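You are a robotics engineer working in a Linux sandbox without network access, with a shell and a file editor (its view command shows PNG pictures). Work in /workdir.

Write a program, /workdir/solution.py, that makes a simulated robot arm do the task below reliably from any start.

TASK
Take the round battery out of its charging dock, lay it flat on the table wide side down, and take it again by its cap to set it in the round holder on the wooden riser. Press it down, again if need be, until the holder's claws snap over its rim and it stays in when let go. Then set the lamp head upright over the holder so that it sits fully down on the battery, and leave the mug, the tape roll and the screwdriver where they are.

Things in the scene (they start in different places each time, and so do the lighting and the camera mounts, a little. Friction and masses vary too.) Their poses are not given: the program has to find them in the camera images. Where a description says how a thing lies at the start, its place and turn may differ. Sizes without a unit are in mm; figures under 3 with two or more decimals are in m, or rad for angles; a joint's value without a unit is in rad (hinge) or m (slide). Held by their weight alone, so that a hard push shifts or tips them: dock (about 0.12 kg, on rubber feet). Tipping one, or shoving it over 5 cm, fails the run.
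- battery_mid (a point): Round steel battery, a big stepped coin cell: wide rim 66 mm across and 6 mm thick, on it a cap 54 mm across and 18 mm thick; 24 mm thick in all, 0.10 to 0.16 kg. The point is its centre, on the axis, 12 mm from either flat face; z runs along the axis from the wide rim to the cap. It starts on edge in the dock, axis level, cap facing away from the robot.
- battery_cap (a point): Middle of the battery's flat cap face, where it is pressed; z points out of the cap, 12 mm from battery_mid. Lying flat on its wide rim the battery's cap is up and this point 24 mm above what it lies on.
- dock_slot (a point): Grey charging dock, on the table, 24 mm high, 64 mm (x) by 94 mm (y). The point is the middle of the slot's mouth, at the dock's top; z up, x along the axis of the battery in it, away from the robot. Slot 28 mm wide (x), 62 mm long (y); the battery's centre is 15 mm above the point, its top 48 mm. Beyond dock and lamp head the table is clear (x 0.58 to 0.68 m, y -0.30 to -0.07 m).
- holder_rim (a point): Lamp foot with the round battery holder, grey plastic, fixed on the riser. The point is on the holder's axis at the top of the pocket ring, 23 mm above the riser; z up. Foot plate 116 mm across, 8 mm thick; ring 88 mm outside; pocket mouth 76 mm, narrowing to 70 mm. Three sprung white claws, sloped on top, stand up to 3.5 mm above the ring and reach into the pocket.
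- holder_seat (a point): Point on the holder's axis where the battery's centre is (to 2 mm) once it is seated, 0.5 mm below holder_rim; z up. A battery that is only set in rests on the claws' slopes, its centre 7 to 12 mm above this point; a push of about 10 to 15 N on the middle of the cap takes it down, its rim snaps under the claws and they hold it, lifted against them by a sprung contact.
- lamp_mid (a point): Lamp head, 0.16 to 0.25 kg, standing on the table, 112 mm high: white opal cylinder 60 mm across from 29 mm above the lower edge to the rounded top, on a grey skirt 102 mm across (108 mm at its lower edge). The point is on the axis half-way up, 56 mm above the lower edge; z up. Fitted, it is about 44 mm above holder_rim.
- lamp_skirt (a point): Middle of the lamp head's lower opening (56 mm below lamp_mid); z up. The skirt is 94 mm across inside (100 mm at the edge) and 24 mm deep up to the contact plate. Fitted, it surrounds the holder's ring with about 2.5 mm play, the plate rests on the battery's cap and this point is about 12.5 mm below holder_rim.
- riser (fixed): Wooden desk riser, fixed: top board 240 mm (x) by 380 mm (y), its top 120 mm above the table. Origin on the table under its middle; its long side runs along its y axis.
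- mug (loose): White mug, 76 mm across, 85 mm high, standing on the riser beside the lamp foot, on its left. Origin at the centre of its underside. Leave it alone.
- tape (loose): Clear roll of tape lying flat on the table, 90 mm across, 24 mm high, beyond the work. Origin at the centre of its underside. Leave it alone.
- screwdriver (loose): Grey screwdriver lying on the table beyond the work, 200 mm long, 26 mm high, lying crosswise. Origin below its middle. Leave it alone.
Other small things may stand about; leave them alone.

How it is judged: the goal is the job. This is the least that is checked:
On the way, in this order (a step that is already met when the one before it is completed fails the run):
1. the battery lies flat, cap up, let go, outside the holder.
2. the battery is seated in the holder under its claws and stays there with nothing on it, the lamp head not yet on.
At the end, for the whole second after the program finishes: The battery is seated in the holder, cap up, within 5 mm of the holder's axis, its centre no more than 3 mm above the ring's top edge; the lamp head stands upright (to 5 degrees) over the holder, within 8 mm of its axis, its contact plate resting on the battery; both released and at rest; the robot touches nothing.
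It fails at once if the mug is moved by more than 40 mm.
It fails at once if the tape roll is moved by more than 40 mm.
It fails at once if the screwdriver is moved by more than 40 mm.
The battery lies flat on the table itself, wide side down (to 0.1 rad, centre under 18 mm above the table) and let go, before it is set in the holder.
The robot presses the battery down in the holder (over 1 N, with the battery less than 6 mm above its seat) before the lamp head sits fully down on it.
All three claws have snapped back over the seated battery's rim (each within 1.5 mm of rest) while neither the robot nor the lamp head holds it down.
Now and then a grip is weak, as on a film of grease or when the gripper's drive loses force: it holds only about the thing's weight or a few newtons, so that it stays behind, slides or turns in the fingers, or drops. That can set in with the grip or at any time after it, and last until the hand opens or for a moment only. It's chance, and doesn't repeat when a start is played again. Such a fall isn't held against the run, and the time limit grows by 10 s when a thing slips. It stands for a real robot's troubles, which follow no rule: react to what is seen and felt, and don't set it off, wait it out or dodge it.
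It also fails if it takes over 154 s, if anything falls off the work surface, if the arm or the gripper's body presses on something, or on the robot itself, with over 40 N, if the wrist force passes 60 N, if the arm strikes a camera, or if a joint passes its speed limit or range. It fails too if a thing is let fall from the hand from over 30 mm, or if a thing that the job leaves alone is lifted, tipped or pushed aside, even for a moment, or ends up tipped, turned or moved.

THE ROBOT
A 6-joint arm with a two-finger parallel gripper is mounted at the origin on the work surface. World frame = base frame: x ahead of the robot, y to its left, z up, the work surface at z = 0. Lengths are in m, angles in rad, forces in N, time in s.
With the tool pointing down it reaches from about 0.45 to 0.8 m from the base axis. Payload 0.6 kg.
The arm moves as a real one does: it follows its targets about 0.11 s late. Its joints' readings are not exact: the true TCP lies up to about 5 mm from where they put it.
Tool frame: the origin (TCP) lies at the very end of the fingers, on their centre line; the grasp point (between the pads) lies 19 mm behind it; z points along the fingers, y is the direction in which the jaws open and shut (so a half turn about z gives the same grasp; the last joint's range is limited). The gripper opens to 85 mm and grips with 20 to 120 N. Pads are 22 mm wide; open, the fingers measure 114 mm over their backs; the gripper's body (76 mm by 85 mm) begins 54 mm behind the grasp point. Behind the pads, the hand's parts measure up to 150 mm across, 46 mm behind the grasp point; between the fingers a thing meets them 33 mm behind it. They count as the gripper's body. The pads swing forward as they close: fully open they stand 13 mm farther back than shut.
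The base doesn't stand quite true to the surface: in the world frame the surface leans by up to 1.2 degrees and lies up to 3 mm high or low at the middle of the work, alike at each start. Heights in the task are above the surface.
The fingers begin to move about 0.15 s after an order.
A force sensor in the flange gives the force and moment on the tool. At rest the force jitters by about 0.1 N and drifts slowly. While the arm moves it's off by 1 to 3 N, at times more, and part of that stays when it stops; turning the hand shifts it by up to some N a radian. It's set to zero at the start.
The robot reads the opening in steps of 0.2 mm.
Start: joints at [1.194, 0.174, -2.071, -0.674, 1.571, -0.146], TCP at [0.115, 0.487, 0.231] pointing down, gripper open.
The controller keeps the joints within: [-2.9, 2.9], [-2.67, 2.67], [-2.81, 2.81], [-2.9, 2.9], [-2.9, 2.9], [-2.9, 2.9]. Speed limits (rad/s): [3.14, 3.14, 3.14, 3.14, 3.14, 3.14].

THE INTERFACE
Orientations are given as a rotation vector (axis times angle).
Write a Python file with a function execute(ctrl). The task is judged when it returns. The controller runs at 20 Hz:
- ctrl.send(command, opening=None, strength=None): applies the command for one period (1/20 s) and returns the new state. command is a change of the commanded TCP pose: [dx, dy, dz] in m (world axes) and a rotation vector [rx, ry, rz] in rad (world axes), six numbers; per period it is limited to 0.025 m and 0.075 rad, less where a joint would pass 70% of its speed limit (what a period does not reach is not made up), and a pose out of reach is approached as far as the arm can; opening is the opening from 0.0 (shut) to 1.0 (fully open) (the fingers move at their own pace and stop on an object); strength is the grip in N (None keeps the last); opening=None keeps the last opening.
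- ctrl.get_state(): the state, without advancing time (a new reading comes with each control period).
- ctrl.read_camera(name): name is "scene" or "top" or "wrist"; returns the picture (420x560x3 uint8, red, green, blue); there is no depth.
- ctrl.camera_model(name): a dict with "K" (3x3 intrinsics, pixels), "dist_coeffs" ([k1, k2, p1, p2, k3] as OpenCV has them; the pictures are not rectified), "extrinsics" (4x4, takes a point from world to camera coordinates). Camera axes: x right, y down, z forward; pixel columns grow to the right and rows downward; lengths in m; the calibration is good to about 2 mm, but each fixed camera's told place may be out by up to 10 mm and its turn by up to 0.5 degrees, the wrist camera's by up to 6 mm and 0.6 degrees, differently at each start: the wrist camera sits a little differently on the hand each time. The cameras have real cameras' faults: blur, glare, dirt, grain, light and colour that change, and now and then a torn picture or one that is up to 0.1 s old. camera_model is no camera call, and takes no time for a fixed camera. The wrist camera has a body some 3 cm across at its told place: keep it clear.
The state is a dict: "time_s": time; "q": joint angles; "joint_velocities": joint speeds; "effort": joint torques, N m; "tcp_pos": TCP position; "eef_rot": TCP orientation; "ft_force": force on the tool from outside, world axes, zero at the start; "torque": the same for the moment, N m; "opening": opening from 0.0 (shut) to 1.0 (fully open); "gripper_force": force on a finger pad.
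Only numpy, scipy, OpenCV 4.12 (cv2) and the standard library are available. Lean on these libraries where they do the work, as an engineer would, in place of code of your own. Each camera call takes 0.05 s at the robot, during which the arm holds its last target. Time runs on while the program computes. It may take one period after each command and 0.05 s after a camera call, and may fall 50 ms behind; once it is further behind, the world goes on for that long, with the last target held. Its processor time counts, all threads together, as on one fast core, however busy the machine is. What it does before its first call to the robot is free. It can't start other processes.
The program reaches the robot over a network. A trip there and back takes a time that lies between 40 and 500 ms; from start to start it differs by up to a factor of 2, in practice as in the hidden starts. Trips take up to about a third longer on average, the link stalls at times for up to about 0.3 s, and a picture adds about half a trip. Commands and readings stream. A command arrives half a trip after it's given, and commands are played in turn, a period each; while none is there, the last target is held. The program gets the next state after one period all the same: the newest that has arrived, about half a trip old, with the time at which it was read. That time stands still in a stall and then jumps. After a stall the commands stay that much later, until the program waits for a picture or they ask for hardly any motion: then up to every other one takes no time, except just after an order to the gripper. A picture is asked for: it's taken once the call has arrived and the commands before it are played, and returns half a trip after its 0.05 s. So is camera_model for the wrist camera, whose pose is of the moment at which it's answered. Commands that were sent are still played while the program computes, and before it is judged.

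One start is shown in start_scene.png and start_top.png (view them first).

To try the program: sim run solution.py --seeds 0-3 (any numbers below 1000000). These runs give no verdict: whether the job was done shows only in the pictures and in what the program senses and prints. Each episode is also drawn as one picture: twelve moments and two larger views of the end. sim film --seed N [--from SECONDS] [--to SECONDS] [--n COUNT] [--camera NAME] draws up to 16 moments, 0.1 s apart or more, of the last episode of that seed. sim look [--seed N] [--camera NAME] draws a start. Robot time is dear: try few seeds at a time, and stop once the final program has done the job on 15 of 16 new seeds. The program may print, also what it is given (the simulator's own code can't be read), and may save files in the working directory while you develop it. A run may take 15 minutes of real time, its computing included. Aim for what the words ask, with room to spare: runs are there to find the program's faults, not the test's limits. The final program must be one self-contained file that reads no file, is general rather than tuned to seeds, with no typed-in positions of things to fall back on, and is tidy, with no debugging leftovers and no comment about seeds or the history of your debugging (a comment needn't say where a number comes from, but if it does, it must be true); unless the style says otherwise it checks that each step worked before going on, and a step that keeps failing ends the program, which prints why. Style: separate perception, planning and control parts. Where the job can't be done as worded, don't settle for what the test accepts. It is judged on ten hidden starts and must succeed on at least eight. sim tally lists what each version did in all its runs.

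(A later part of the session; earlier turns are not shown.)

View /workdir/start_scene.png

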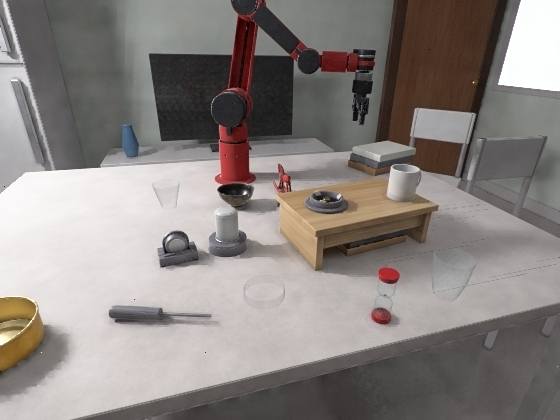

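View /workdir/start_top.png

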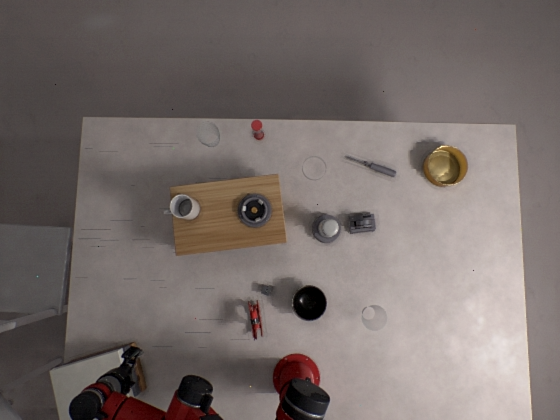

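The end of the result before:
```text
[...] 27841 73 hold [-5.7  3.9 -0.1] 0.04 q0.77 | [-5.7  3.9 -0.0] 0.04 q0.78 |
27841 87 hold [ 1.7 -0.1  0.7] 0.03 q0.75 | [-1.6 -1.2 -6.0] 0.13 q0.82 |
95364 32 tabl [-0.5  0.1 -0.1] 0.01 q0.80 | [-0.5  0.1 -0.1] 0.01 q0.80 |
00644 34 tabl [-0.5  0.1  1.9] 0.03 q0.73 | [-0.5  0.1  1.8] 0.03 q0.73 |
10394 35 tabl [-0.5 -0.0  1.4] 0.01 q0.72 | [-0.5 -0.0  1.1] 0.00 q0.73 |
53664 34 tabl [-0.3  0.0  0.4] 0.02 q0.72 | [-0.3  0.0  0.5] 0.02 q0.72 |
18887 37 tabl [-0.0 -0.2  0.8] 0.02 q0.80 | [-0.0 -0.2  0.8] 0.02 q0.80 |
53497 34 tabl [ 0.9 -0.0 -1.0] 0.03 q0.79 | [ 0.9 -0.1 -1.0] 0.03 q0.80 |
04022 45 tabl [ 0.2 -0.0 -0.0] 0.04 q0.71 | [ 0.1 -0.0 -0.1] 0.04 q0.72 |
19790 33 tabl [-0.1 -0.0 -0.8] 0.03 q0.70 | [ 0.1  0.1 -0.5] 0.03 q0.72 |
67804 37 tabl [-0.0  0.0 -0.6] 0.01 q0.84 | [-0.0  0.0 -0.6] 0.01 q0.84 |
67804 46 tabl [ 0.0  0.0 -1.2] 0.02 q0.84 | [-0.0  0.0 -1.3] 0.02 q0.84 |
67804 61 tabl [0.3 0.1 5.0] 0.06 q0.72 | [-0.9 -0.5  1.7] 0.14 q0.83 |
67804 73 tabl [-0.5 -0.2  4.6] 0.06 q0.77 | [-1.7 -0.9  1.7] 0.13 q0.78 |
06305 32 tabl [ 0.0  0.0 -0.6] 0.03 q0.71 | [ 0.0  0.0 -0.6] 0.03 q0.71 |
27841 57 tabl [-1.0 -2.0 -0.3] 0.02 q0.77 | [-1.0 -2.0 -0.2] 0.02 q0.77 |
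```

```bash
cd /workdir; cat dev/part_c.py
```

```bash
cd /workdir; cat dev/part_d.py; sed -n '/^def hunt/,/^def shows/p' dev/part_b.py
```

```text


# ================================================================ planning

# Link lengths, fitted to the robot's own joint and TCP readings.
SHOULDER_HEIGHT, SIDE_OFFSET, UPPER_ARM, FOREARM, WRIST_LINK, HAND_LINK = 0.2916, 0.0724, 0.3564, 0.2867, 0.2091, 0.2325
JOINT_LOW = np.array([-2.7, -2.5, -2.62, -2.7, 0.3, -2.75])
JOINT_HIGH = np.array([2.7, 2.5, -0.3, 2.7, 2.75, 2.75])
JOINT_SPEED = 1.7
CLEAR_AREA = (0.58, 0.68), (-0.30, -0.07)   # free table, as the task states it
APPROACH = 45 * MM                           # last straight stretch to a grasp
OPEN_BY = 25 * MM                            # how much wider than a thing the jaws come in
CAP_GRIP_DEPTH = 13 * MM                     # how much of the cap the pads cover from above
LAMP_GRIP_DEPTH = 40 * MM
MOST_LEAN = 1.11                             # up to here the battery surely tips on to its wide face


def hand_pose(position, yaw, pitch=0.0):
    """Fingers down, the camera's side towards yaw; pitch swings the wrist to that side."""
    return pose(position) @ turn(Z, yaw) @ turn(Y, pitch) @ turn(X, np.pi)


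def backed(hand, distance):
    return hand @ pose(-distance * Z)


def solve_arm(hands):
    """Joint angles for hand poses (N, 4, 4), with the places of joints 5 and 4 and joint 4's axis."""
    tool_x, tool_y, tool_z, tcp = hands[:, :3].transpose(2, 0, 1)
    fifth = tcp - HAND_LINK * tool_z
    q1 = np.arctan2(fifth[:, 1], fifth[:, 0]) - np.arcsin(np.minimum(SIDE_OFFSET / norm(fifth[:, :2], axis=1), 1))
    ahead = np.stack([np.cos(q1), np.sin(q1), 0 * q1], 1)
    axis = np.cross(Z, ahead)
    link = np.cross(tool_z, axis)
    link /= norm(link, axis=1, keepdims=True) + 1e-9
    fourth = fifth - WRIST_LINK * link
    out, up = (fourth * ahead).sum(1), fourth[:, 2] - SHOULDER_HEIGHT
    bend = np.arccos(np.clip((out ** 2 + up ** 2 - UPPER_ARM ** 2 - FOREARM ** 2) / (2 * UPPER_ARM * FOREARM), -1, 1))
    q2 = np.arctan2(out, up) - np.arctan2(FOREARM * np.sin(bend), UPPER_ARM + FOREARM * np.cos(bend))
    q4 = wrap(np.arctan2((link * ahead).sum(1), link[:, 2]) - q2 - bend)
    q5 = np.arccos(np.clip(-(tool_z * axis).sum(1), -1, 1))
    q6 = np.arctan2(-(link * tool_y).sum(1), (link * tool_x).sum(1))
    return np.stack([q1, q2, -bend, q4, q5, q6], 1), fifth, fourth, axis


def can_reach(hands):
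    joints = solve_arm(np.array(hands))[0]
    return ((joints > JOINT_LOW) & (joints < JOINT_HIGH)).all(1)


def hand_balls(width):
    """Balls (x, y, z, radius) that cover the hand, its camera and the wrist, in the tool frame."""
    half, tip = width / 2 / MM, -pad_setback(width) / MM
    balls = [(0, 0, z, 48) for z in (-115, -150, -190, -232)] + [(77, -20, -142, 28), (50, -10, -150, 24)]
    for side in (-1, 1):
        balls += [(0, side * (half + 4), tip - 11, 12), (0, side * (half + 6), tip - 30, 15),
                  (0, side * (half + 13), tip - 52, 21), (0, side * 35, -88, 27), (side * 20, 0, -88, 20)]
    return np.array(balls) * MM


def ring_of_balls(where, ring, height, radius):
    centres = apply(where, circle(ring, height, spacing=ring * 0.75)[:, :3])
    return np.column_stack([centres, np.full(len(centres), radius)])


def battery_balls(in_hand):
    return ring_of_balls(in_hand, 21 * MM, 0, 14 * MM)


def lamp_balls(in_hand):
    return ring_of_balls(in_hand, 40 * MM, 14 * MM, 16 * MM)


def solid_distance(excess):
    """Signed distance to a solid, from how far points lie beyond its faces."""
    return norm(np.maximum(excess, 0), axis=-1) + np.minimum(excess.max(-1), 0)


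def box_distance(points, where, half_x, half_y, bottom, top):
    local = apply(inverse(where), points) - (bottom + top) / 2 * Z
    return solid_distance(np.abs(local) - (half_x, half_y, (top - bottom) / 2))


def post_distance(points, where, radius, top):
    local = points - place(where)
    return solid_distance(np.stack([norm(local[..., :2], axis=-1) - radius, local[..., 2] - top], -1))


@dataclass
class World:
    """What the arm has to keep clear of."""
    riser: np.ndarray
    holder: np.ndarray
    lamp: np.ndarray
    dock: np.ndarray

    @property
    def table(self):
        return self.dock[2, 3]

    @property
    def seat(self):
        """The battery's pose when seated."""
        return raised(self.holder, RING_HEIGHT - 0.5 * MM)

    def supports(self, point):
        """Heights of the surfaces on which a thing near a point may have come to rest."""
        from_riser = (np.abs(apply(inverse(self.riser), point)[:2]) - (0.12, 0.19)).max()
        surfaces = ((self.table, from_riser > -0.01), (self.holder[2, 3], from_riser < 0.03),
                    (self.holder[2, 3] + RING_HEIGHT, norm((point - place(self.holder))[:2]) < 0.06),
                    (self.table + DOCK_HEIGHT, norm((point - place(self.dock))[:2]) < 0.06))
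        return [height for height, near in surfaces if near]

    def distance(self, points, ignore=()):
        floor = pose(self.table * Z)
        left_of_holder = pose(place(self.holder) - place(self.riser)) @ self.riser @ pose(0.22 * Y)
        solids = {
            "table": lambda: points[..., 2] - self.table,
            "riser": lambda: box_distance(points, self.riser, 0.125, 0.195, -0.2, 0),
            "holder": lambda: post_distance(points, self.holder, 44 * MM, 27 * MM),
            "mug": lambda: box_distance(points, left_of_holder, 0.16, 0.11, -0.2, 90 * MM),
            "dock": lambda: box_distance(points, self.dock, 32 * MM, 47 * MM, -0.1, DOCK_HEIGHT),
            "lamp": lambda: np.minimum(post_distance(points, self.lamp, 54 * MM, 30 * MM),
                                       post_distance(points, self.lamp, OPAL_RADIUS, LAMP_HEIGHT)),
            # Small things may stand near the base and beyond the work.
            "near things": lambda: post_distance(points, floor, 0.31, 0.11),
            "far things": lambda: box_distance(points, pose(X) @ floor, 0.29, 1, -0.1, 30 * MM)}
        return np.min([distance() for name, distance in solids.items() if name not in ignore], axis=0)

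    def clearance(self, hands, width=STROKE, load=None, ignore=()):
        """For each hand pose, the least gap of hand, wrist and load to anything; -1 where out of reach."""
        hands = np.array(hands)
        _, fifth, fourth, axis = solve_arm(hands)
        balls = hand_balls(width) if load is None else np.vstack([hand_balls(width), load])
        centres = balls[:, :3] @ hands[:, :3, :3].transpose(0, 2, 1) + hands[:, None, :3, 3]
        wrist = [fifth + share * (fourth - fifth) for share in (-0.05, 0.25, 0.5, 0.75)]
        wrist += [fourth + offset * axis for offset in (0.04, -0.02, -0.085)]
        radii = np.array([50, 50, 50, 50, 60, 60, 60]) * MM
        gaps = np.minimum((self.distance(centres, ignore) - balls[:, 3]).min(1),
                          (self.distance(np.stack(wrist, 1)) - radii).min(1))
        return np.where(can_reach(hands), gaps, -1)

    def room(self, hands, width, near=()):
        """Clearance for poses that are meant to come close to the things named, whose gaps count threefold."""
        return np.minimum(self.clearance(hands, width, ignore=near), 3 * self.clearance(hands, width))


def between(start, end, shares):
    """Poses at shares of the straight way from start to end."""
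    hands = np.tile(np.eye(4), (len(shares), 1, 1))
    rotations = Rotation.from_rotvec(np.outer(shares, rotvec_of(end @ inverse(start))))
    hands[:, :3, :3] = rotations.as_matrix() @ start[:3, :3]
    hands[:, :3, 3] = place(start) + np.outer(shares, place(end) - place(start))
    return hands


def travel_time(start, end, speed):
    """How long the straight way takes at a TCP speed, with the hand's turning and the joints kept slow enough."""
    joints = solve_arm(between(start, end, np.linspace(0, 1, 11)))[0]
    return max(norm(place(end) - place(start)) / speed, norm(rotvec_of(end @ inverse(start))) / min(5 * speed, 1.2),
               10 * np.abs(wrap(np.diff(joints, axis=0))).max() / JOINT_SPEED)


def plan_route(world, start, goal, width=STROKE, load=None, margin=25 * MM):
    """Waypoints to a goal by the lowest way that keeps the margin, less only where its ends are closer to things."""
    ends = np.array([start, goal])
    end_gaps = np.maximum(world.clearance(ends, width, load), -20 * MM)
    routes = []
    for height in np.arange(ends[:, 2, 3].min(), 0.42, 0.02):
        over_start, over_goal = (raised(hand, max(height - hand[2, 3], 0)) for hand in ends)
        straight = between(over_start, over_goal, [0.5])[0]
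        for middle in (straight, hand_pose(place(straight), heading(place(straight)))):
            route = [start, over_start, middle, over_goal, goal]
            hands = np.vstack([between(a, b, np.linspace(0, 1, 14)) for a, b in zip(route, route[1:])])
            if np.abs(np.diff(solve_arm(hands)[0], axis=0)).max() > 1:
                continue
            from_ends = norm(hands[:, None, :2, 3] - ends[:, :2, 3], axis=2)
            needed = np.minimum((end_gaps + 0.2 * from_ends).min(1), margin) - 3 * MM
            shortfall = (needed - world.clearance(hands, width, load)).max()
            if shortfall <= 0:
                return route[1:]
            routes.append((shortfall + 0.01 * height, route[1:]))
    shortfall, route = min(routes, key=lambda entry: entry[0], default=(np.inf, None))
    if shortfall > margin - 5 * MM:
        raise Failure("there is no clear way for the hand")
    return route


def best_of(candidates, gaps, costs, what, enough=25 * MM):
    """The candidate with enough clearance (or else the most) and the least cost, a cost of 1 being worth 5 mm."""
    index = np.argmax(np.minimum(gaps, enough) - 5 * MM * np.array(costs))
    if gaps[index] < -3 * MM:
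        raise Failure(f"the hand has no room to {what}")
    return candidates[index]


def plan_axial_grasp(world, thing, height, width, ignore=()):
    """Fingers along a round thing's axis with their tips at a height on it, turned outwards as far as room allows."""
    axis = thing[:3, 2]
    frame = pose(place(thing), np.cross(Z, axis) / np.sinc(tilt(thing) / np.pi))
    offsets = np.arange(-2.6, 2.61, 0.13)
    hands = [frame @ hand_pose((height - pad_setback(width)) * Z, heading(place(thing)) + offset) for offset in offsets]
    gaps = world.clearance(hands, min(width + OPEN_BY, STROKE), ignore=("table", "holder", "far things", *ignore))
    return best_of(hands, gaps, np.abs(offsets), "take hold from above")


def plan_set_down(held, goal):
    """The hand's pose, turned outwards, that stands a round thing held along its axis at a goal."""
    axis = (turn(X, np.pi) @ held)[:3, 2]
    righted = pose(rotvec=np.cross(axis, Z)) @ turn(X, np.pi)
    return levelled(goal) @ turn(Z, heading(place(goal))) @ righted @ pose(-place(held))


def plan_look(world, point, distance, yaw):
    """A fingers-down pose from which the wrist camera sees a point mid-picture, above the fingers."""
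    for extra in np.arange(0, 0.2, 0.02):
        hand = hand_pose(point + (distance + extra) * Z, yaw) @ pose((-20 * MM, 10 * MM, 0))
        if world.clearance([hand])[0] > 15 * MM:
            return hand
    raise Failure("the wrist camera has no place to look from")


def dock_grasp(dock, pitch):
    """Jaws across the docked battery's cap, their tips clear of its rim and of the dock."""
    tips = (-3 * MM + 11 * MM * np.cos(pitch), 0, DOCK_HEIGHT + 4 * MM + 11 * MM * np.sin(pitch))
    return dock @ hand_pose(tips, 0, pitch) @ pose(pad_setback(2 * CAP_RADIUS) * Z)


def resting_height(lean):
    """Height of the battery's centre when it leans with the edge of its wide face on the table."""
    return BATTERY_HALF * np.cos(lean) + RIM_RADIUS * np.sin(lean)


def plan_lay_down(world, held, start):
    """Where on the clear table, and from which side, to lay the held battery on its wide face.

    Where the hand needs the room the battery leans, and tips flat from its edge when let go.
    Returns the hand's pose, the battery's, the clearance and the cost.
    """
    (x0, x1), (y0, y1) = CLEAR_AREA
    spots = np.array(list(product(np.linspace(x0 + 0.02, x1 - 0.03, 3), np.linspace(y0 + 0.02, y1 - 0.02, 5),
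                                  [world.table])))
    # The open hand must fit round the battery when it comes back from above.
    spot_gaps = np.minimum(world.distance(spots + 0.06 * Z, ("table", "far things")) - 55 * MM,
                           world.distance(spots + 0.01 * Z, ("table", "far things")) - 40 * MM)
    to_wrist = -held[2, :3]
    leans = max(np.arccos(np.clip(to_wrist[2], -1, 1)) - 1.25, 0) + np.array([0, 0.15, 0.3, 0.45])
    leans = leans[leans <= MOST_LEAN]
    if len(leans) == 0:
        raise Failure("the battery has turned over in the hand")
    batteries, costs = [], []
    for lean, yaw in product(leans, np.arange(-np.pi, np.pi, np.pi / 8)):
        lying = pose(resting_height(lean) * Z, yaw * Z) @ turn(Y, -lean) @ turn(Z, -heading(to_wrist))
        lying = np.tile(lying, (len(spots), 1, 1))
        lying[:, :3, 3] += spots
        batteries.append(lying)
        angle = norm(rotvec_of(lying[0] @ inverse(start @ held)))
        costs.append(0.5 * angle + 3 * norm(spots - place(start), axis=1) + 8 * lean)
    batteries, costs = np.vstack(batteries), np.concatenate(costs)
    hands = batteries @ inverse(held)
    gaps = np.min([world.room(hands, STROKE, near=("table",)), world.clearance(hands @ pose(-APPROACH * Z)),
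                   np.resize(spot_gaps, len(hands))], axis=0)
    index = best_of(np.arange(len(hands)), gaps, costs, "lay the battery down")
    return hands[index], batteries[index], gaps[index], costs[index]


def plan_turning_grasp(world, battery, options, ignore=()):
    """Of some options (grasp, cost), the one that best lets the battery be taken and then laid down."""
    usable, gaps, costs = [], [], []
    for index, (grasp, cost) in enumerate(options):
        way = [grasp, backed(grasp, APPROACH), raised(grasp, 30 * MM)]
        gap = min(world.clearance(way, STROKE, ignore=("table", *ignore)).min(),
                  3 * world.clearance(way, STROKE, ignore=ignore).min())
        if gap > 0:
            try:
                _, _, lay_gap, lay_cost = plan_lay_down(world, inverse(grasp) @ battery, grasp)
            except Failure:
                continue
            usable.append(index)
            gaps.append(min(gap, lay_gap))
            costs.append(cost + lay_cost)
    if not usable:
        raise Failure("the hand has no room to take the battery and lay it down")
    return best_of(usable, np.array(gaps), costs, "take the battery and lay it down")


def plan_dock_pitch(world):
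    """How to share the battery's quarter turn between the hand's slant at the dock and at the table."""
    pitches = np.radians([10, 17, 24, 31, 38, 45])
    options = [(dock_grasp(world.dock, pitch), 2 * abs(pitch - np.radians(42))) for pitch in pitches]
    return pitches[plan_turning_grasp(world, world.dock @ BATTERY_IN_DOCK, options, ignore=("dock",))]


def plan_righting_grasp(world, battery):
    """A grasp, and its width, for a dropped battery however it lies: slanting if need be, across cap or rim."""
    options, widths = [], []
    for slant, flip in product((0, 0.4, 0.8, 1.15, 1.6, 1.85, 2.05, 2.2), (0, np.pi)):
        if abs(slant - tilt(battery)) > 1.25:
            continue
        if slant > np.pi / 2:
            width = 2 * RIM_RADIUS
            tips = hand_pose((RIM_THICKNESS / 2 - BATTERY_HALF) * Z, 0, slant) @ pose(8 * MM * Z)
        else:
            width = 2 * CAP_RADIUS
            tips = hand_pose(np.sin(slant) * np.array([-8 * MM, 0, 11 * MM]) - 2.5 * MM * Z, 0, slant)
        grasps = np.array([battery @ turn(Z, angle) @ tips @ pose(pad_setback(width) * Z, flip * Z)
                           for angle in np.arange(36) * np.pi / 18])
        gaps = np.minimum(world.room(grasps, STROKE, near=("table", "riser", "dock", "holder")),
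                          world.clearance(grasps @ pose(-APPROACH * Z)))
        costs = 10 * np.abs(grasps[:, 2, 1]) + 0.3 * np.abs(solve_arm(grasps)[0][:, 5])
        index = np.argmax(np.minimum(gaps, 25 * MM) - 5 * MM * costs)
        options.append((grasps[index], costs[index]))
        widths.append(width)
    index = plan_turning_grasp(world, battery, options)
    return options[index][0], widths[index]
```

```text


# ================================================================= control

PERIOD = 0.05
FAST, CARRY, SLOW = 0.35, 0.25, 0.06         # TCP speeds
GRIP_FORCE = 60
TOUCH_FORCE, PRESS_FORCE = 2.5, 17


class Slipped(Exception):
    """The thing in the hand has been lost."""


class Arm:
    """Streams hand motions, works the gripper, feels for contact and takes pictures."""

    def __init__(self, ctrl):
        self.ctrl = ctrl
        self.state = ctrl.get_state()
        self.target = self.hand
        self.holding, self.last_held_at = False, place(self.hand)

    @property
    def hand(self):
        return pose(self.state["tcp_pos"], self.state["eef_rot"])

    @property
    def width(self):
        return self.state["opening"] * STROKE

    @property
    def grips_firmly(self):
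        return self.state["gripper_force"] > 0.7 * GRIP_FORCE

    def step(self, target=None, **gripper):
        target = self.target if target is None else target
        change = np.concatenate([place(target) - place(self.target), rotvec_of(target @ inverse(self.target))])
        self.state, self.target = self.ctrl.send(change, **gripper), target
        if self.holding and self.width > 45 * MM:
            self.last_held_at = place(self.hand)
        if self.holding and self.width < 22 * MM:
            self.holding = False
            raise Slipped

    def wait(self, seconds):
        for _ in range(round(seconds / PERIOD)):
            self.step()

    def follow(self, waypoints, speed=FAST):
        """Moves through the waypoints in straight lines with rounded corners."""
        corners = [self.target, *waypoints]
        legs = np.array([np.concatenate([place(b) - place(a), rotvec_of(b @ inverse(a))])
                         for a, b in zip(corners, corners[1:])])
        lengths = np.array([travel_time(a, b, speed) for a, b in zip(corners, corners[1:])]) + 1e-6
        window = np.hanning(12 if speed > SLOW else 7)[1:-1]
        times = PERIOD * np.arange(1 - len(window), lengths.sum() / PERIOD + len(window))
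        shares = np.clip((times - (np.cumsum(lengths) - lengths)[:, None]) / lengths[:, None], 0, 1)
        shares = np.array([np.convolve(share, window / window.sum(), "valid") for share in shares])
        for progress in shares.T[1:]:
            rotation = pose(rotvec=rotvec_of(corners[0]))
            for share, leg in zip(progress, legs):
                rotation = pose(rotvec=share * leg[3:]) @ rotation
            self.step(pose(place(corners[0]) + progress @ legs[:, :3]) @ rotation)

    def resting_force(self):
        """The force on the hand once the readings show it at rest at its target."""
        for _ in range(30):
            if (norm(place(self.hand) - place(self.target)) < 0.7 * MM
                    and np.abs(self.state["joint_velocities"]).max() < 0.01):
                break
            self.step()
        forces = []
        for _ in range(3):
            self.step()
            forces.append(self.state["ft_force"])
        return np.mean(forces, 0)

    def picture(self, camera):
        image = self.ctrl.read_camera(camera)
        self.state = self.ctrl.get_state()
        return image

    def still_picture(self):
        """A wrist picture with the hand at rest. The readings are then up to date, so the target is reset to them."""
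        self.wait(0.4)
        image = self.picture("wrist")
        self.target = self.hand
        return image

    def order_width(self, width):
        self.holding = False
        self.step(opening=min(width / STROKE, 1.0), strength=GRIP_FORCE)

    def set_width(self, width):
        self.order_width(width)
        for _ in range(60):
            if abs(self.width - min(width, STROKE)) < 2 * MM:
                return
            self.step()
        raise Failure("the gripper does not reach its opening")

    def grip(self):
        """Closes the jaws until they have come to rest."""
        start, readings = self.width, []
        self.order_width(0)
        while len(readings) < 60:
            self.step()
            readings.append((self.state["time_s"], self.width))
            recent = [width for time, width in readings if time > readings[-1][0] - 0.3]
            if self.width < start - 2 * MM and len(recent) > 3 and np.ptp(recent) < 0.3 * MM:
                return

    def push_down(self, floor, force):
        """Lowers the hand until it meets a force or the floor height. Returns the last height and upward force read.

        The arm is stiff and its readings are late, so the target runs only a little ahead
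        of the height last read, and once in contact creeps on from there.
        """
        lead, creep = 2.5 * MM, 1.6 * MM * PERIOD
        zero = self.resting_force()
        while True:
            height, felt = self.state["tcp_pos"][2], self.state["ft_force"] - zero
            lag = height - self.target[2, 3]
            if felt[2] > force or norm(felt) > force + 8 or height < floor or lag > 8 * MM:
                break
            self.step(raised(self.target, -np.clip(lead + 0.07 * MM * felt[2] - lag, creep, 0.3 * MM)))
        self.step(raised(self.target, lag))
        return height, felt[2]


# ===================================================================== job

TRIES = 5
SPRING_BACK = 2.5 * MM      # from the pocket's floor up to the claws
CLAW_BACK = 40.3 * MM       # radius of a claw's back at rest


class Job:
    """The steps of the task. After each, the wrist camera finds how things now lie, and that decides the next."""

    def __init__(self, ctrl):
        self.arm = Arm(ctrl)
        self.models = {name: ctrl.camera_model(name) for name in ("top", "scene", "wrist")}
        self.mount = inverse(self.arm.hand) @ inverse(self.models["wrist"]["extrinsics"])
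        self.world = self.claws = self.claws_at_rest = self.view = None
        self.tries = Counter()
        self.mirages = []       # poses at which the jaws closed on nothing

    def run(self):
        self.find_things()
        cap_height = self.seat_battery()
        self.fit_lamp(pose((*place(self.world.holder)[:2], cap_height - SKIRT_DEPTH)))
        self.report("done")

    def report(self, text):
        print(f"{self.arm.state['time_s']:6.1f} s  {text}")

    def attempt(self, what, step, *arguments):
        """Runs a step and returns its result, or None if the thing fell."""
        self.tries[what] += 1
        if self.tries[what] > TRIES:
            raise Failure(f"could not {what} in {TRIES} tries")
        self.report(what)
        try:
            return step(*arguments)
        except Slipped:
            self.report("it slipped out of the hand")
            self.rise(50 * MM, CARRY)
            return None

    # -------------------------------------------------------------- looking

    def wrist_view(self, tool_frame=False):
        image, model = self.arm.still_picture(), self.models["wrist"]
        blind = finger_mask(self.mount, np.array(model["K"]), image.shape[:2], self.arm.width)
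        self.view = View(image, model, self.mount if tool_frame else self.arm.hand @ self.mount, blind)
        return self.view

    def look_at(self, point, distance, yaw=None):
        self.arm.order_width(STROKE)
        self.go(plan_look(self.world, point, distance, heading(point) if yaw is None else yaw))
        return self.wrist_view()

    def confirm(self, name, candidates, shape, height, distance, turns=(0,)):
        """The pose of the first candidate that the wrist camera bears out."""
        for guess, yaw in product(candidates, (0, 0.8)):
            view = self.look_at(place(guess) + height * Z, distance, heading(place(guess)) + yaw)
            found, quality = locate(view, shape, guess, 46 * MM, turns)
            self.report(f"{name} at {np.round(place(found), 4)}, fit {quality:.2f}")
            if quality > GOOD_FIT:
                return found
        raise Failure(f"the {name} is not to be seen")

    def calibrate_camera(self):
        for _ in range(TRIES):
            self.arm.follow([raised(self.arm.target, 30 * MM)])
            mount, quality = calibrate_mount(View(self.arm.still_picture(), self.models["wrist"], self.mount))
            if quality > SURE_FIT:
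                self.mount = mount
                return
        raise Failure("the wrist camera does not see the fingers")

    def find_things(self):
        views = [View(self.arm.picture(name), self.models[name], inverse(self.models[name]["extrinsics"]))
                 for name in ("top", "scene")]
        riser, holders, lamps, docks = survey(views)
        self.world = world = World(riser, holders[0], lamps[0], docks[0])
        self.calibrate_camera()
        world.holder = self.confirm("holder", holders, holder_shape, RING_HEIGHT, 0.07)
        world.riser = world.holder @ inverse(holders[0]) @ riser
        self.claws = find_claws(self.view, world.holder)
        self.claws_at_rest = np.maximum(claw_reach(self.view, world.holder, self.claws), CLAW_BACK)
        world.lamp = self.confirm("lamp head", lamps, lamp_shape, LAMP_HEIGHT, 0.06)
        world.dock = self.confirm("dock", docks, dock_shape, DOCK_HEIGHT, 0.12, np.arange(-0.48, 0.5, 0.12))

    def could_be_battery(self, where):
        world = self.world
        if apart(where, world.holder) < 25 * MM:
            return not shows(self.view, CONTACT_EDGES, world.holder)
        if apart(where, world.dock) < 45 * MM and abs(where[2, 2]) < 0.6:
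            return False        # it cannot stay on edge on top of the dock, but the slot looks like that
        return all(apart(where, other) > 40 * MM for other in (world.lamp, *self.mirages))

    def could_be_lamp(self, where):
        return apart(where, self.world.holder) > 25 * MM or not shows(self.view, MOUTH_EDGES, self.world.holder)

    def judge(self, name, shape, guess, plausible):
        """Fits a round thing near a guess in the latest view; None if it is not there."""
        found, quality = locate_round(self.view, shape, guess, 14 * MM)
        self.report(f"{name} at {np.round(place(found), 4)}, tilt {tilt(found):.2f}, fit {quality:.2f}")
        return found if quality > GOOD_FIT and plausible(found) else None

    def search_for(self, name, shape, rests, plausible, top):
        """Finds a dropped thing: where it left the hand first, then all over the work."""
        world = self.world
        spots = [self.arm.last_held_at.copy(), np.append(np.mean(CLEAR_AREA, axis=1), 0), place(world.dock),
                 (place(world.dock) + place(world.holder)) / 2, place(world.holder)]
        for spot in spots:
            spot[2] = world.supports(spot)[0]
            view = self.look_at(spot, 0.2 + top)
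            for ways in rests:
                guess, quality = hunt(view, shape, ways, world.supports, plausible, spot, 9)
                if quality > GOOD_FIT - 0.05:
                    close = self.look_at(apply(guess, top * Z), 0.07, heading(place(guess)) - 0.6)
                    guess, quality = hunt(close, shape, sum(rests, []), world.supports, plausible, place(guess), 1)
                    found = self.judge(name, shape, guess, plausible) if quality > GOOD_FIT + 0.1 else None
                    if found is not None:
                        return found
                    self.view = view
        raise Failure(f"the {name} is lost")

    def find_battery(self, expected):
        found = None
        if expected is not None:
            self.look_at(place(expected), 0.07)
            found = self.judge("battery", battery_shape, expected, self.could_be_battery)
        if found is None:
            found = self.search_for("battery", battery_shape, (BATTERY_FLAT, BATTERY_ROLLING), self.could_be_battery, 0)
        if np.sin(tilt(found)) < 0.1:
            found = rest_on(self.view, battery_shape, found, np.add(self.world.supports(place(found)), BATTERY_HALF))
        return found

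    def battery_is_docked(self):
        world = self.world
        view = self.look_at(place(world.dock) + DOCK_HEIGHT * Z, 0.12)
        dock, quality = locate(view, dock_shape, world.dock, 14 * MM, (-0.12, 0, 0.12))
        if min(quality, refine([view], docked_battery_shape, dock, [2 * MM] * 3 + [0.03] * 3, (2,))[1]) < GOOD_FIT:
            return False
        world.dock = dock
        return True

    def find_lamp(self, expected):
        found = None
        if expected is not None:
            shape = lamp_top_shape if apart(expected, self.world.holder) < 40 * MM else lamp_shape
            self.look_at(apply(expected, LAMP_HEIGHT * Z), 0.05, heading(self.lamp_grasp(expected)[:, 0]))
            found = self.judge("lamp head", shape, expected, self.could_be_lamp)
        if found is None:
            found = self.search_for("lamp head", lamp_top_shape, (LAMP_STANDING,), self.could_be_lamp, LAMP_HEIGHT)
        self.world.lamp = found
        return found

    def in_hand(self, shape, expected, swing, slide):
        """Where the held thing is in the tool frame, and whether it has moved there."""
        found, quality = locate_in_hand(self.wrist_view(tool_frame=True), shape, expected, swing, slide)
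        shift, angle = norm(place(found) - place(expected)), norm(np.cross(found[:3, 2], expected[:3, 2]))
        self.arm.step()
        self.report(f"in hand: {shift / MM:.1f} mm and {angle:.2f} rad off, fit {quality:.2f}, "
                    f"grip {self.arm.state['gripper_force']:.0f} N")
        has_moved = quality > GOOD_FIT and (shift > 5 * MM or angle > 0.08)
        return (found if has_moved else expected), has_moved

    # ------------------------------------------------------------- handling

    def go(self, goal, load=None):
        width = STROKE if load is None else self.arm.width
        self.arm.follow(plan_route(self.world, self.arm.target, goal, width, load), FAST if load is None else CARRY)

    def rise(self, height, speed):
        """Moves straight up, as far as the arm reaches."""
        steps = [raised(self.arm.target, share * height) for share in np.linspace(0, 1, 6)]
        self.arm.follow([steps[np.flatnonzero(can_reach(steps)).max(initial=0)]], speed)

    def take(self, shape, thing, grasp, width):
        """Grips a thing and tries the grip on a short lift. Returns its pose in the hand, or None having let go."""
        arm, held = self.arm, inverse(grasp) @ thing
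        arm.order_width(width + OPEN_BY)
        arm.follow([backed(grasp, 30 * MM)], CARRY)
        arm.follow([grasp], SLOW)
        for _ in range(3):
            arm.grip()
            fits = -6 * MM < arm.width - width < 2 * MM      # the fingers flex by a few mm
            if not fits or arm.grips_firmly:
                break
            self.report("the grip is weak, gripping again")
            arm.set_width(width + 10 * MM)
        if fits and arm.grips_firmly:
            arm.holding = True
            arm.follow([raised(grasp, 8 * MM)], SLOW)
            seen, _ = self.in_hand(shape, held, 0.4, 12 * MM)
            if arm.grips_firmly and norm(place(seen) - place(held)) < 5 * MM:
                return seen
            arm.push_down(grasp[2, 3] + MM, TOUCH_FORCE)
        elif arm.width < 20 * MM:
            self.mirages.append(thing)
        self.report(f"no good grip at {arm.width / MM:.1f} mm")
        self.let_go(width)
        return None

    def let_go(self, width):
        self.arm.set_width(width + OPEN_BY)
        self.arm.follow([backed(self.arm.target, 15 * MM), raised(backed(self.arm.target, APPROACH), 15 * MM)], CARRY)

    def set_down(self, hand, above, below, force=TOUCH_FORCE):
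        """Lowers the held thing by feel, from above to at most below the hand's expected height."""
        self.arm.follow([raised(hand, above)], SLOW)
        height, felt = self.arm.push_down(hand[2, 3] - below, force)
        self.report(f"set down {(height - hand[2, 3]) / MM:+.1f} mm from the expected height, {felt:.1f} N")

    def lay_down(self, held, width):
        """Turns the held battery cap up and lays it on the clear table."""
        arm = self.arm
        self.rise(26 * MM, SLOW)
        for _ in range(3):
            hand, battery, _, _ = plan_lay_down(self.world, held, arm.target)
            self.go(raised(hand, 28 * MM), battery_balls(held))
            held, has_moved = self.in_hand(battery_shape, held, 1.6, 12 * MM)
            if not has_moved:
                break
        hand[2, 3] += resting_height(tilt(hand @ held)) + self.world.table - (hand @ held)[2, 3]
        self.set_down(hand, 6 * MM, 10 * MM)
        self.let_go(width)
        return pose((*place(battery)[:2], self.world.table + BATTERY_HALF))

    # ---------------------------------------------------------------- steps

    def undock(self):
        world, overhead = self.world, self.view
        pitch = plan_dock_pitch(world)
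        self.go(backed(dock_grasp(world.dock, pitch), APPROACH))
        world.dock, _ = refine([overhead, self.wrist_view()], dock_shape, world.dock, [5 * MM] * 3 + [0, 0, 0.05])
        held = self.take(battery_shape, world.dock @ BATTERY_IN_DOCK, dock_grasp(world.dock, pitch), 2 * CAP_RADIUS)
        return None if held is None else self.lay_down(held, 2 * CAP_RADIUS)

    def lay_down_again(self, battery):
        grasp, width = plan_righting_grasp(self.world, battery)
        self.go(raised(backed(grasp, APPROACH), 15 * MM))
        held = self.take(battery_shape, battery, grasp, width)
        return battery if held is None else self.lay_down(held, width)

    def set_in_holder(self, battery):
        battery = battery if tilt(battery) > 0.06 else levelled(battery)
        try:
            grasp = plan_axial_grasp(self.world, battery, BATTERY_HALF - CAP_GRIP_DEPTH, 2 * CAP_RADIUS)
        except Failure:
            return self.lay_down_again(battery)
        self.go(backed(grasp, APPROACH))
        held = self.take(battery_shape, battery, grasp, 2 * CAP_RADIUS)
        if held is None:
            return battery
        on_claws = raised(self.world.seat, 11 * MM)
        self.rise(20 * MM, CARRY)
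        self.go(raised(plan_set_down(held, on_claws), 35 * MM), battery_balls(held))
        held, _ = self.in_hand(battery_shape, held, 1.2, 12 * MM)
        if tilt(self.arm.hand @ held) > 0.3:
            return self.lay_down(held, 2 * CAP_RADIUS)
        hand = plan_set_down(held, on_claws)
        self.arm.follow([raised(hand, 25 * MM)], SLOW)
        self.set_down(hand, 7 * MM, 4 * MM)
        self.let_go(2 * CAP_RADIUS)
        return on_claws

    def press(self, battery):
        """Pushes on the middle of the cap with the shut fingers. Returns the cap's height once seated, or None."""
        arm, seat = self.arm, self.world.seat
        seated_cap = seat[2, 3] + BATTERY_HALF
        cap = hand_pose(place(battery) + BATTERY_HALF * battery[:3, 2], heading(place(seat)))
        cap[2, 3] = max(cap[2, 3], seated_cap + 4 * MM)
        arm.order_width(0)
        arm.follow([raised(cap, 25 * MM)], CARRY)
        arm.set_width(0)
        arm.follow([raised(cap, 3 * MM + 12 * MM * tilt(battery))], SLOW)
        free = arm.resting_force()
        bottom, felt = arm.push_down(seated_cap - 10 * MM, PRESS_FORCE)
        self.report(f"pressed with {felt:.1f} N to {(bottom - seated_cap) / MM:+.1f} mm")
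        # A battery that the claws do not hold follows the fingers up.
        self.rise(6 * MM, SLOW)
        resistance = (arm.resting_force() - free)[2]
        self.rise(20 * MM, CARRY)
        if bottom > seated_cap + 2 * MM or resistance > 1.5:
            self.report("it has not stayed down")
            return None
        view = self.look_at(place(seat), 0.07)
        claws_out = claw_reach(view, self.world.holder, self.claws) - self.claws_at_rest
        self.report(f"it stays down ({resistance:.1f} N on the fingers), claws {np.round(claws_out / MM, 1)} mm out")
        return bottom + SPRING_BACK if felt > 0.8 * PRESS_FORCE and claws_out.max() < 1.3 * MM else None

    def seat_battery(self):
        """Works until the battery is seated, and returns the height of its cap."""
        world, has_lain_flat = self.world, False
        while True:
            expected = self.attempt("take the battery from the dock and lay it down", self.undock)
            if expected is not None or not self.battery_is_docked():
                break
        while True:
            battery = self.find_battery(expected)
            has_lain_flat |= tilt(battery) < 0.1 and battery[2, 3] - world.table < 20 * MM
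            in_pocket = apart(battery, world.seat) < 6.5 * MM and tilt(battery) < 0.3
            if tilt(battery) > 0.6 or not has_lain_flat:
                expected = self.attempt("lay the battery flat on the table", self.lay_down_again, battery)
            elif not in_pocket:
                expected = self.attempt("set the battery in the holder", self.set_in_holder, battery)
            else:
                cap_height = self.attempt("press the battery down", self.press, battery)
                if cap_height is not None:
                    return cap_height
                expected = raised(world.seat, 5 * MM)

    def lamp_grasp(self, lamp):
        return plan_axial_grasp(self.world, lamp, LAMP_HEIGHT - LAMP_GRIP_DEPTH, 2 * OPAL_RADIUS, ignore=("lamp",))

    def set_lamp_on(self, lamp, fitted):
        lamp = lamp if tilt(lamp) > 0.06 else levelled(lamp)
        grasp = self.lamp_grasp(lamp)
        self.go(backed(grasp, LAMP_GRIP_DEPTH + 25 * MM))
        held = self.take(lamp_shape, lamp, grasp, 2 * OPAL_RADIUS)
        if held is None:
            return lamp
        self.world.lamp = pose(-Z)      # in the hand it is no obstacle
        self.rise(20 * MM, CARRY)
        self.go(raised(plan_set_down(held, fitted), 55 * MM), lamp_balls(held))
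        held, _ = self.in_hand(lamp_shape, held, 0.4, 30 * MM)
        hand = plan_set_down(held, fitted)
        self.arm.follow([raised(hand, 35 * MM)], SLOW)
        self.set_down(hand, 17 * MM, 6 * MM, 2 * TOUCH_FORCE)
        self.let_go(2 * OPAL_RADIUS)
        self.world.lamp = fitted
        return fitted

    def fit_lamp(self, fitted):
        expected = self.world.lamp
        while True:
            lamp = self.find_lamp(expected)
            if apart(lamp, fitted) < 6 * MM and lamp[2, 3] - fitted[2, 3] < 5 * MM and tilt(lamp) < 0.07:
                return
            expected = self.attempt("set the lamp head on", self.set_lamp_on, lamp, fitted)


def execute(ctrl):
    try:
        Job(ctrl).run()
    except Failure as failure:
        print(f"Stopped: {failure}.")
def hunt(view, shape, rests, supports, plausible, middle, tiles):
    """Looks for a dropped thing in a square of tiles round a point. Returns the best pose and its quality.

    rests are the ways it can lie on a surface, supports gives the surfaces' heights near
    a point, and plausible rules out poses at which something else is seen.
    """
    step = 2.5 * norm(middle - place(view.camera)) / view.K[0, 0]
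    shifts, hits = grid(10 * step, step), []
    for spot in grid(21 * step * (tiles // 2), 21 * step) + middle:
        for height, rest in product(supports(spot), rests):
            guess = pose((*spot[:2], height)) @ rest
            scores = view.score(lambda eye: shape(eye)[::2], guess, shifts)
            hits.append((scores.max(), pose(shifts[scores.argmax()]) @ guess))
    best = islice(filter(plausible, (guess for _, guess in sorted(hits, key=lambda hit: -hit[0]))), 10)
    fits = [refine([view], shape, guess, [5 * MM, 5 * MM, MM, 0.1, 0.1, 0.1], (4, 2, 2)) for guess in best]
    # A bare outline fits any round thing, so the pose that explains the most edges wins.
    return max(fits, key=lambda fit: (fit[1] - 0.45) * len(view.edges(shape, fit[0])[0]), default=(None, 0))


def shows(view, edges, where):
```

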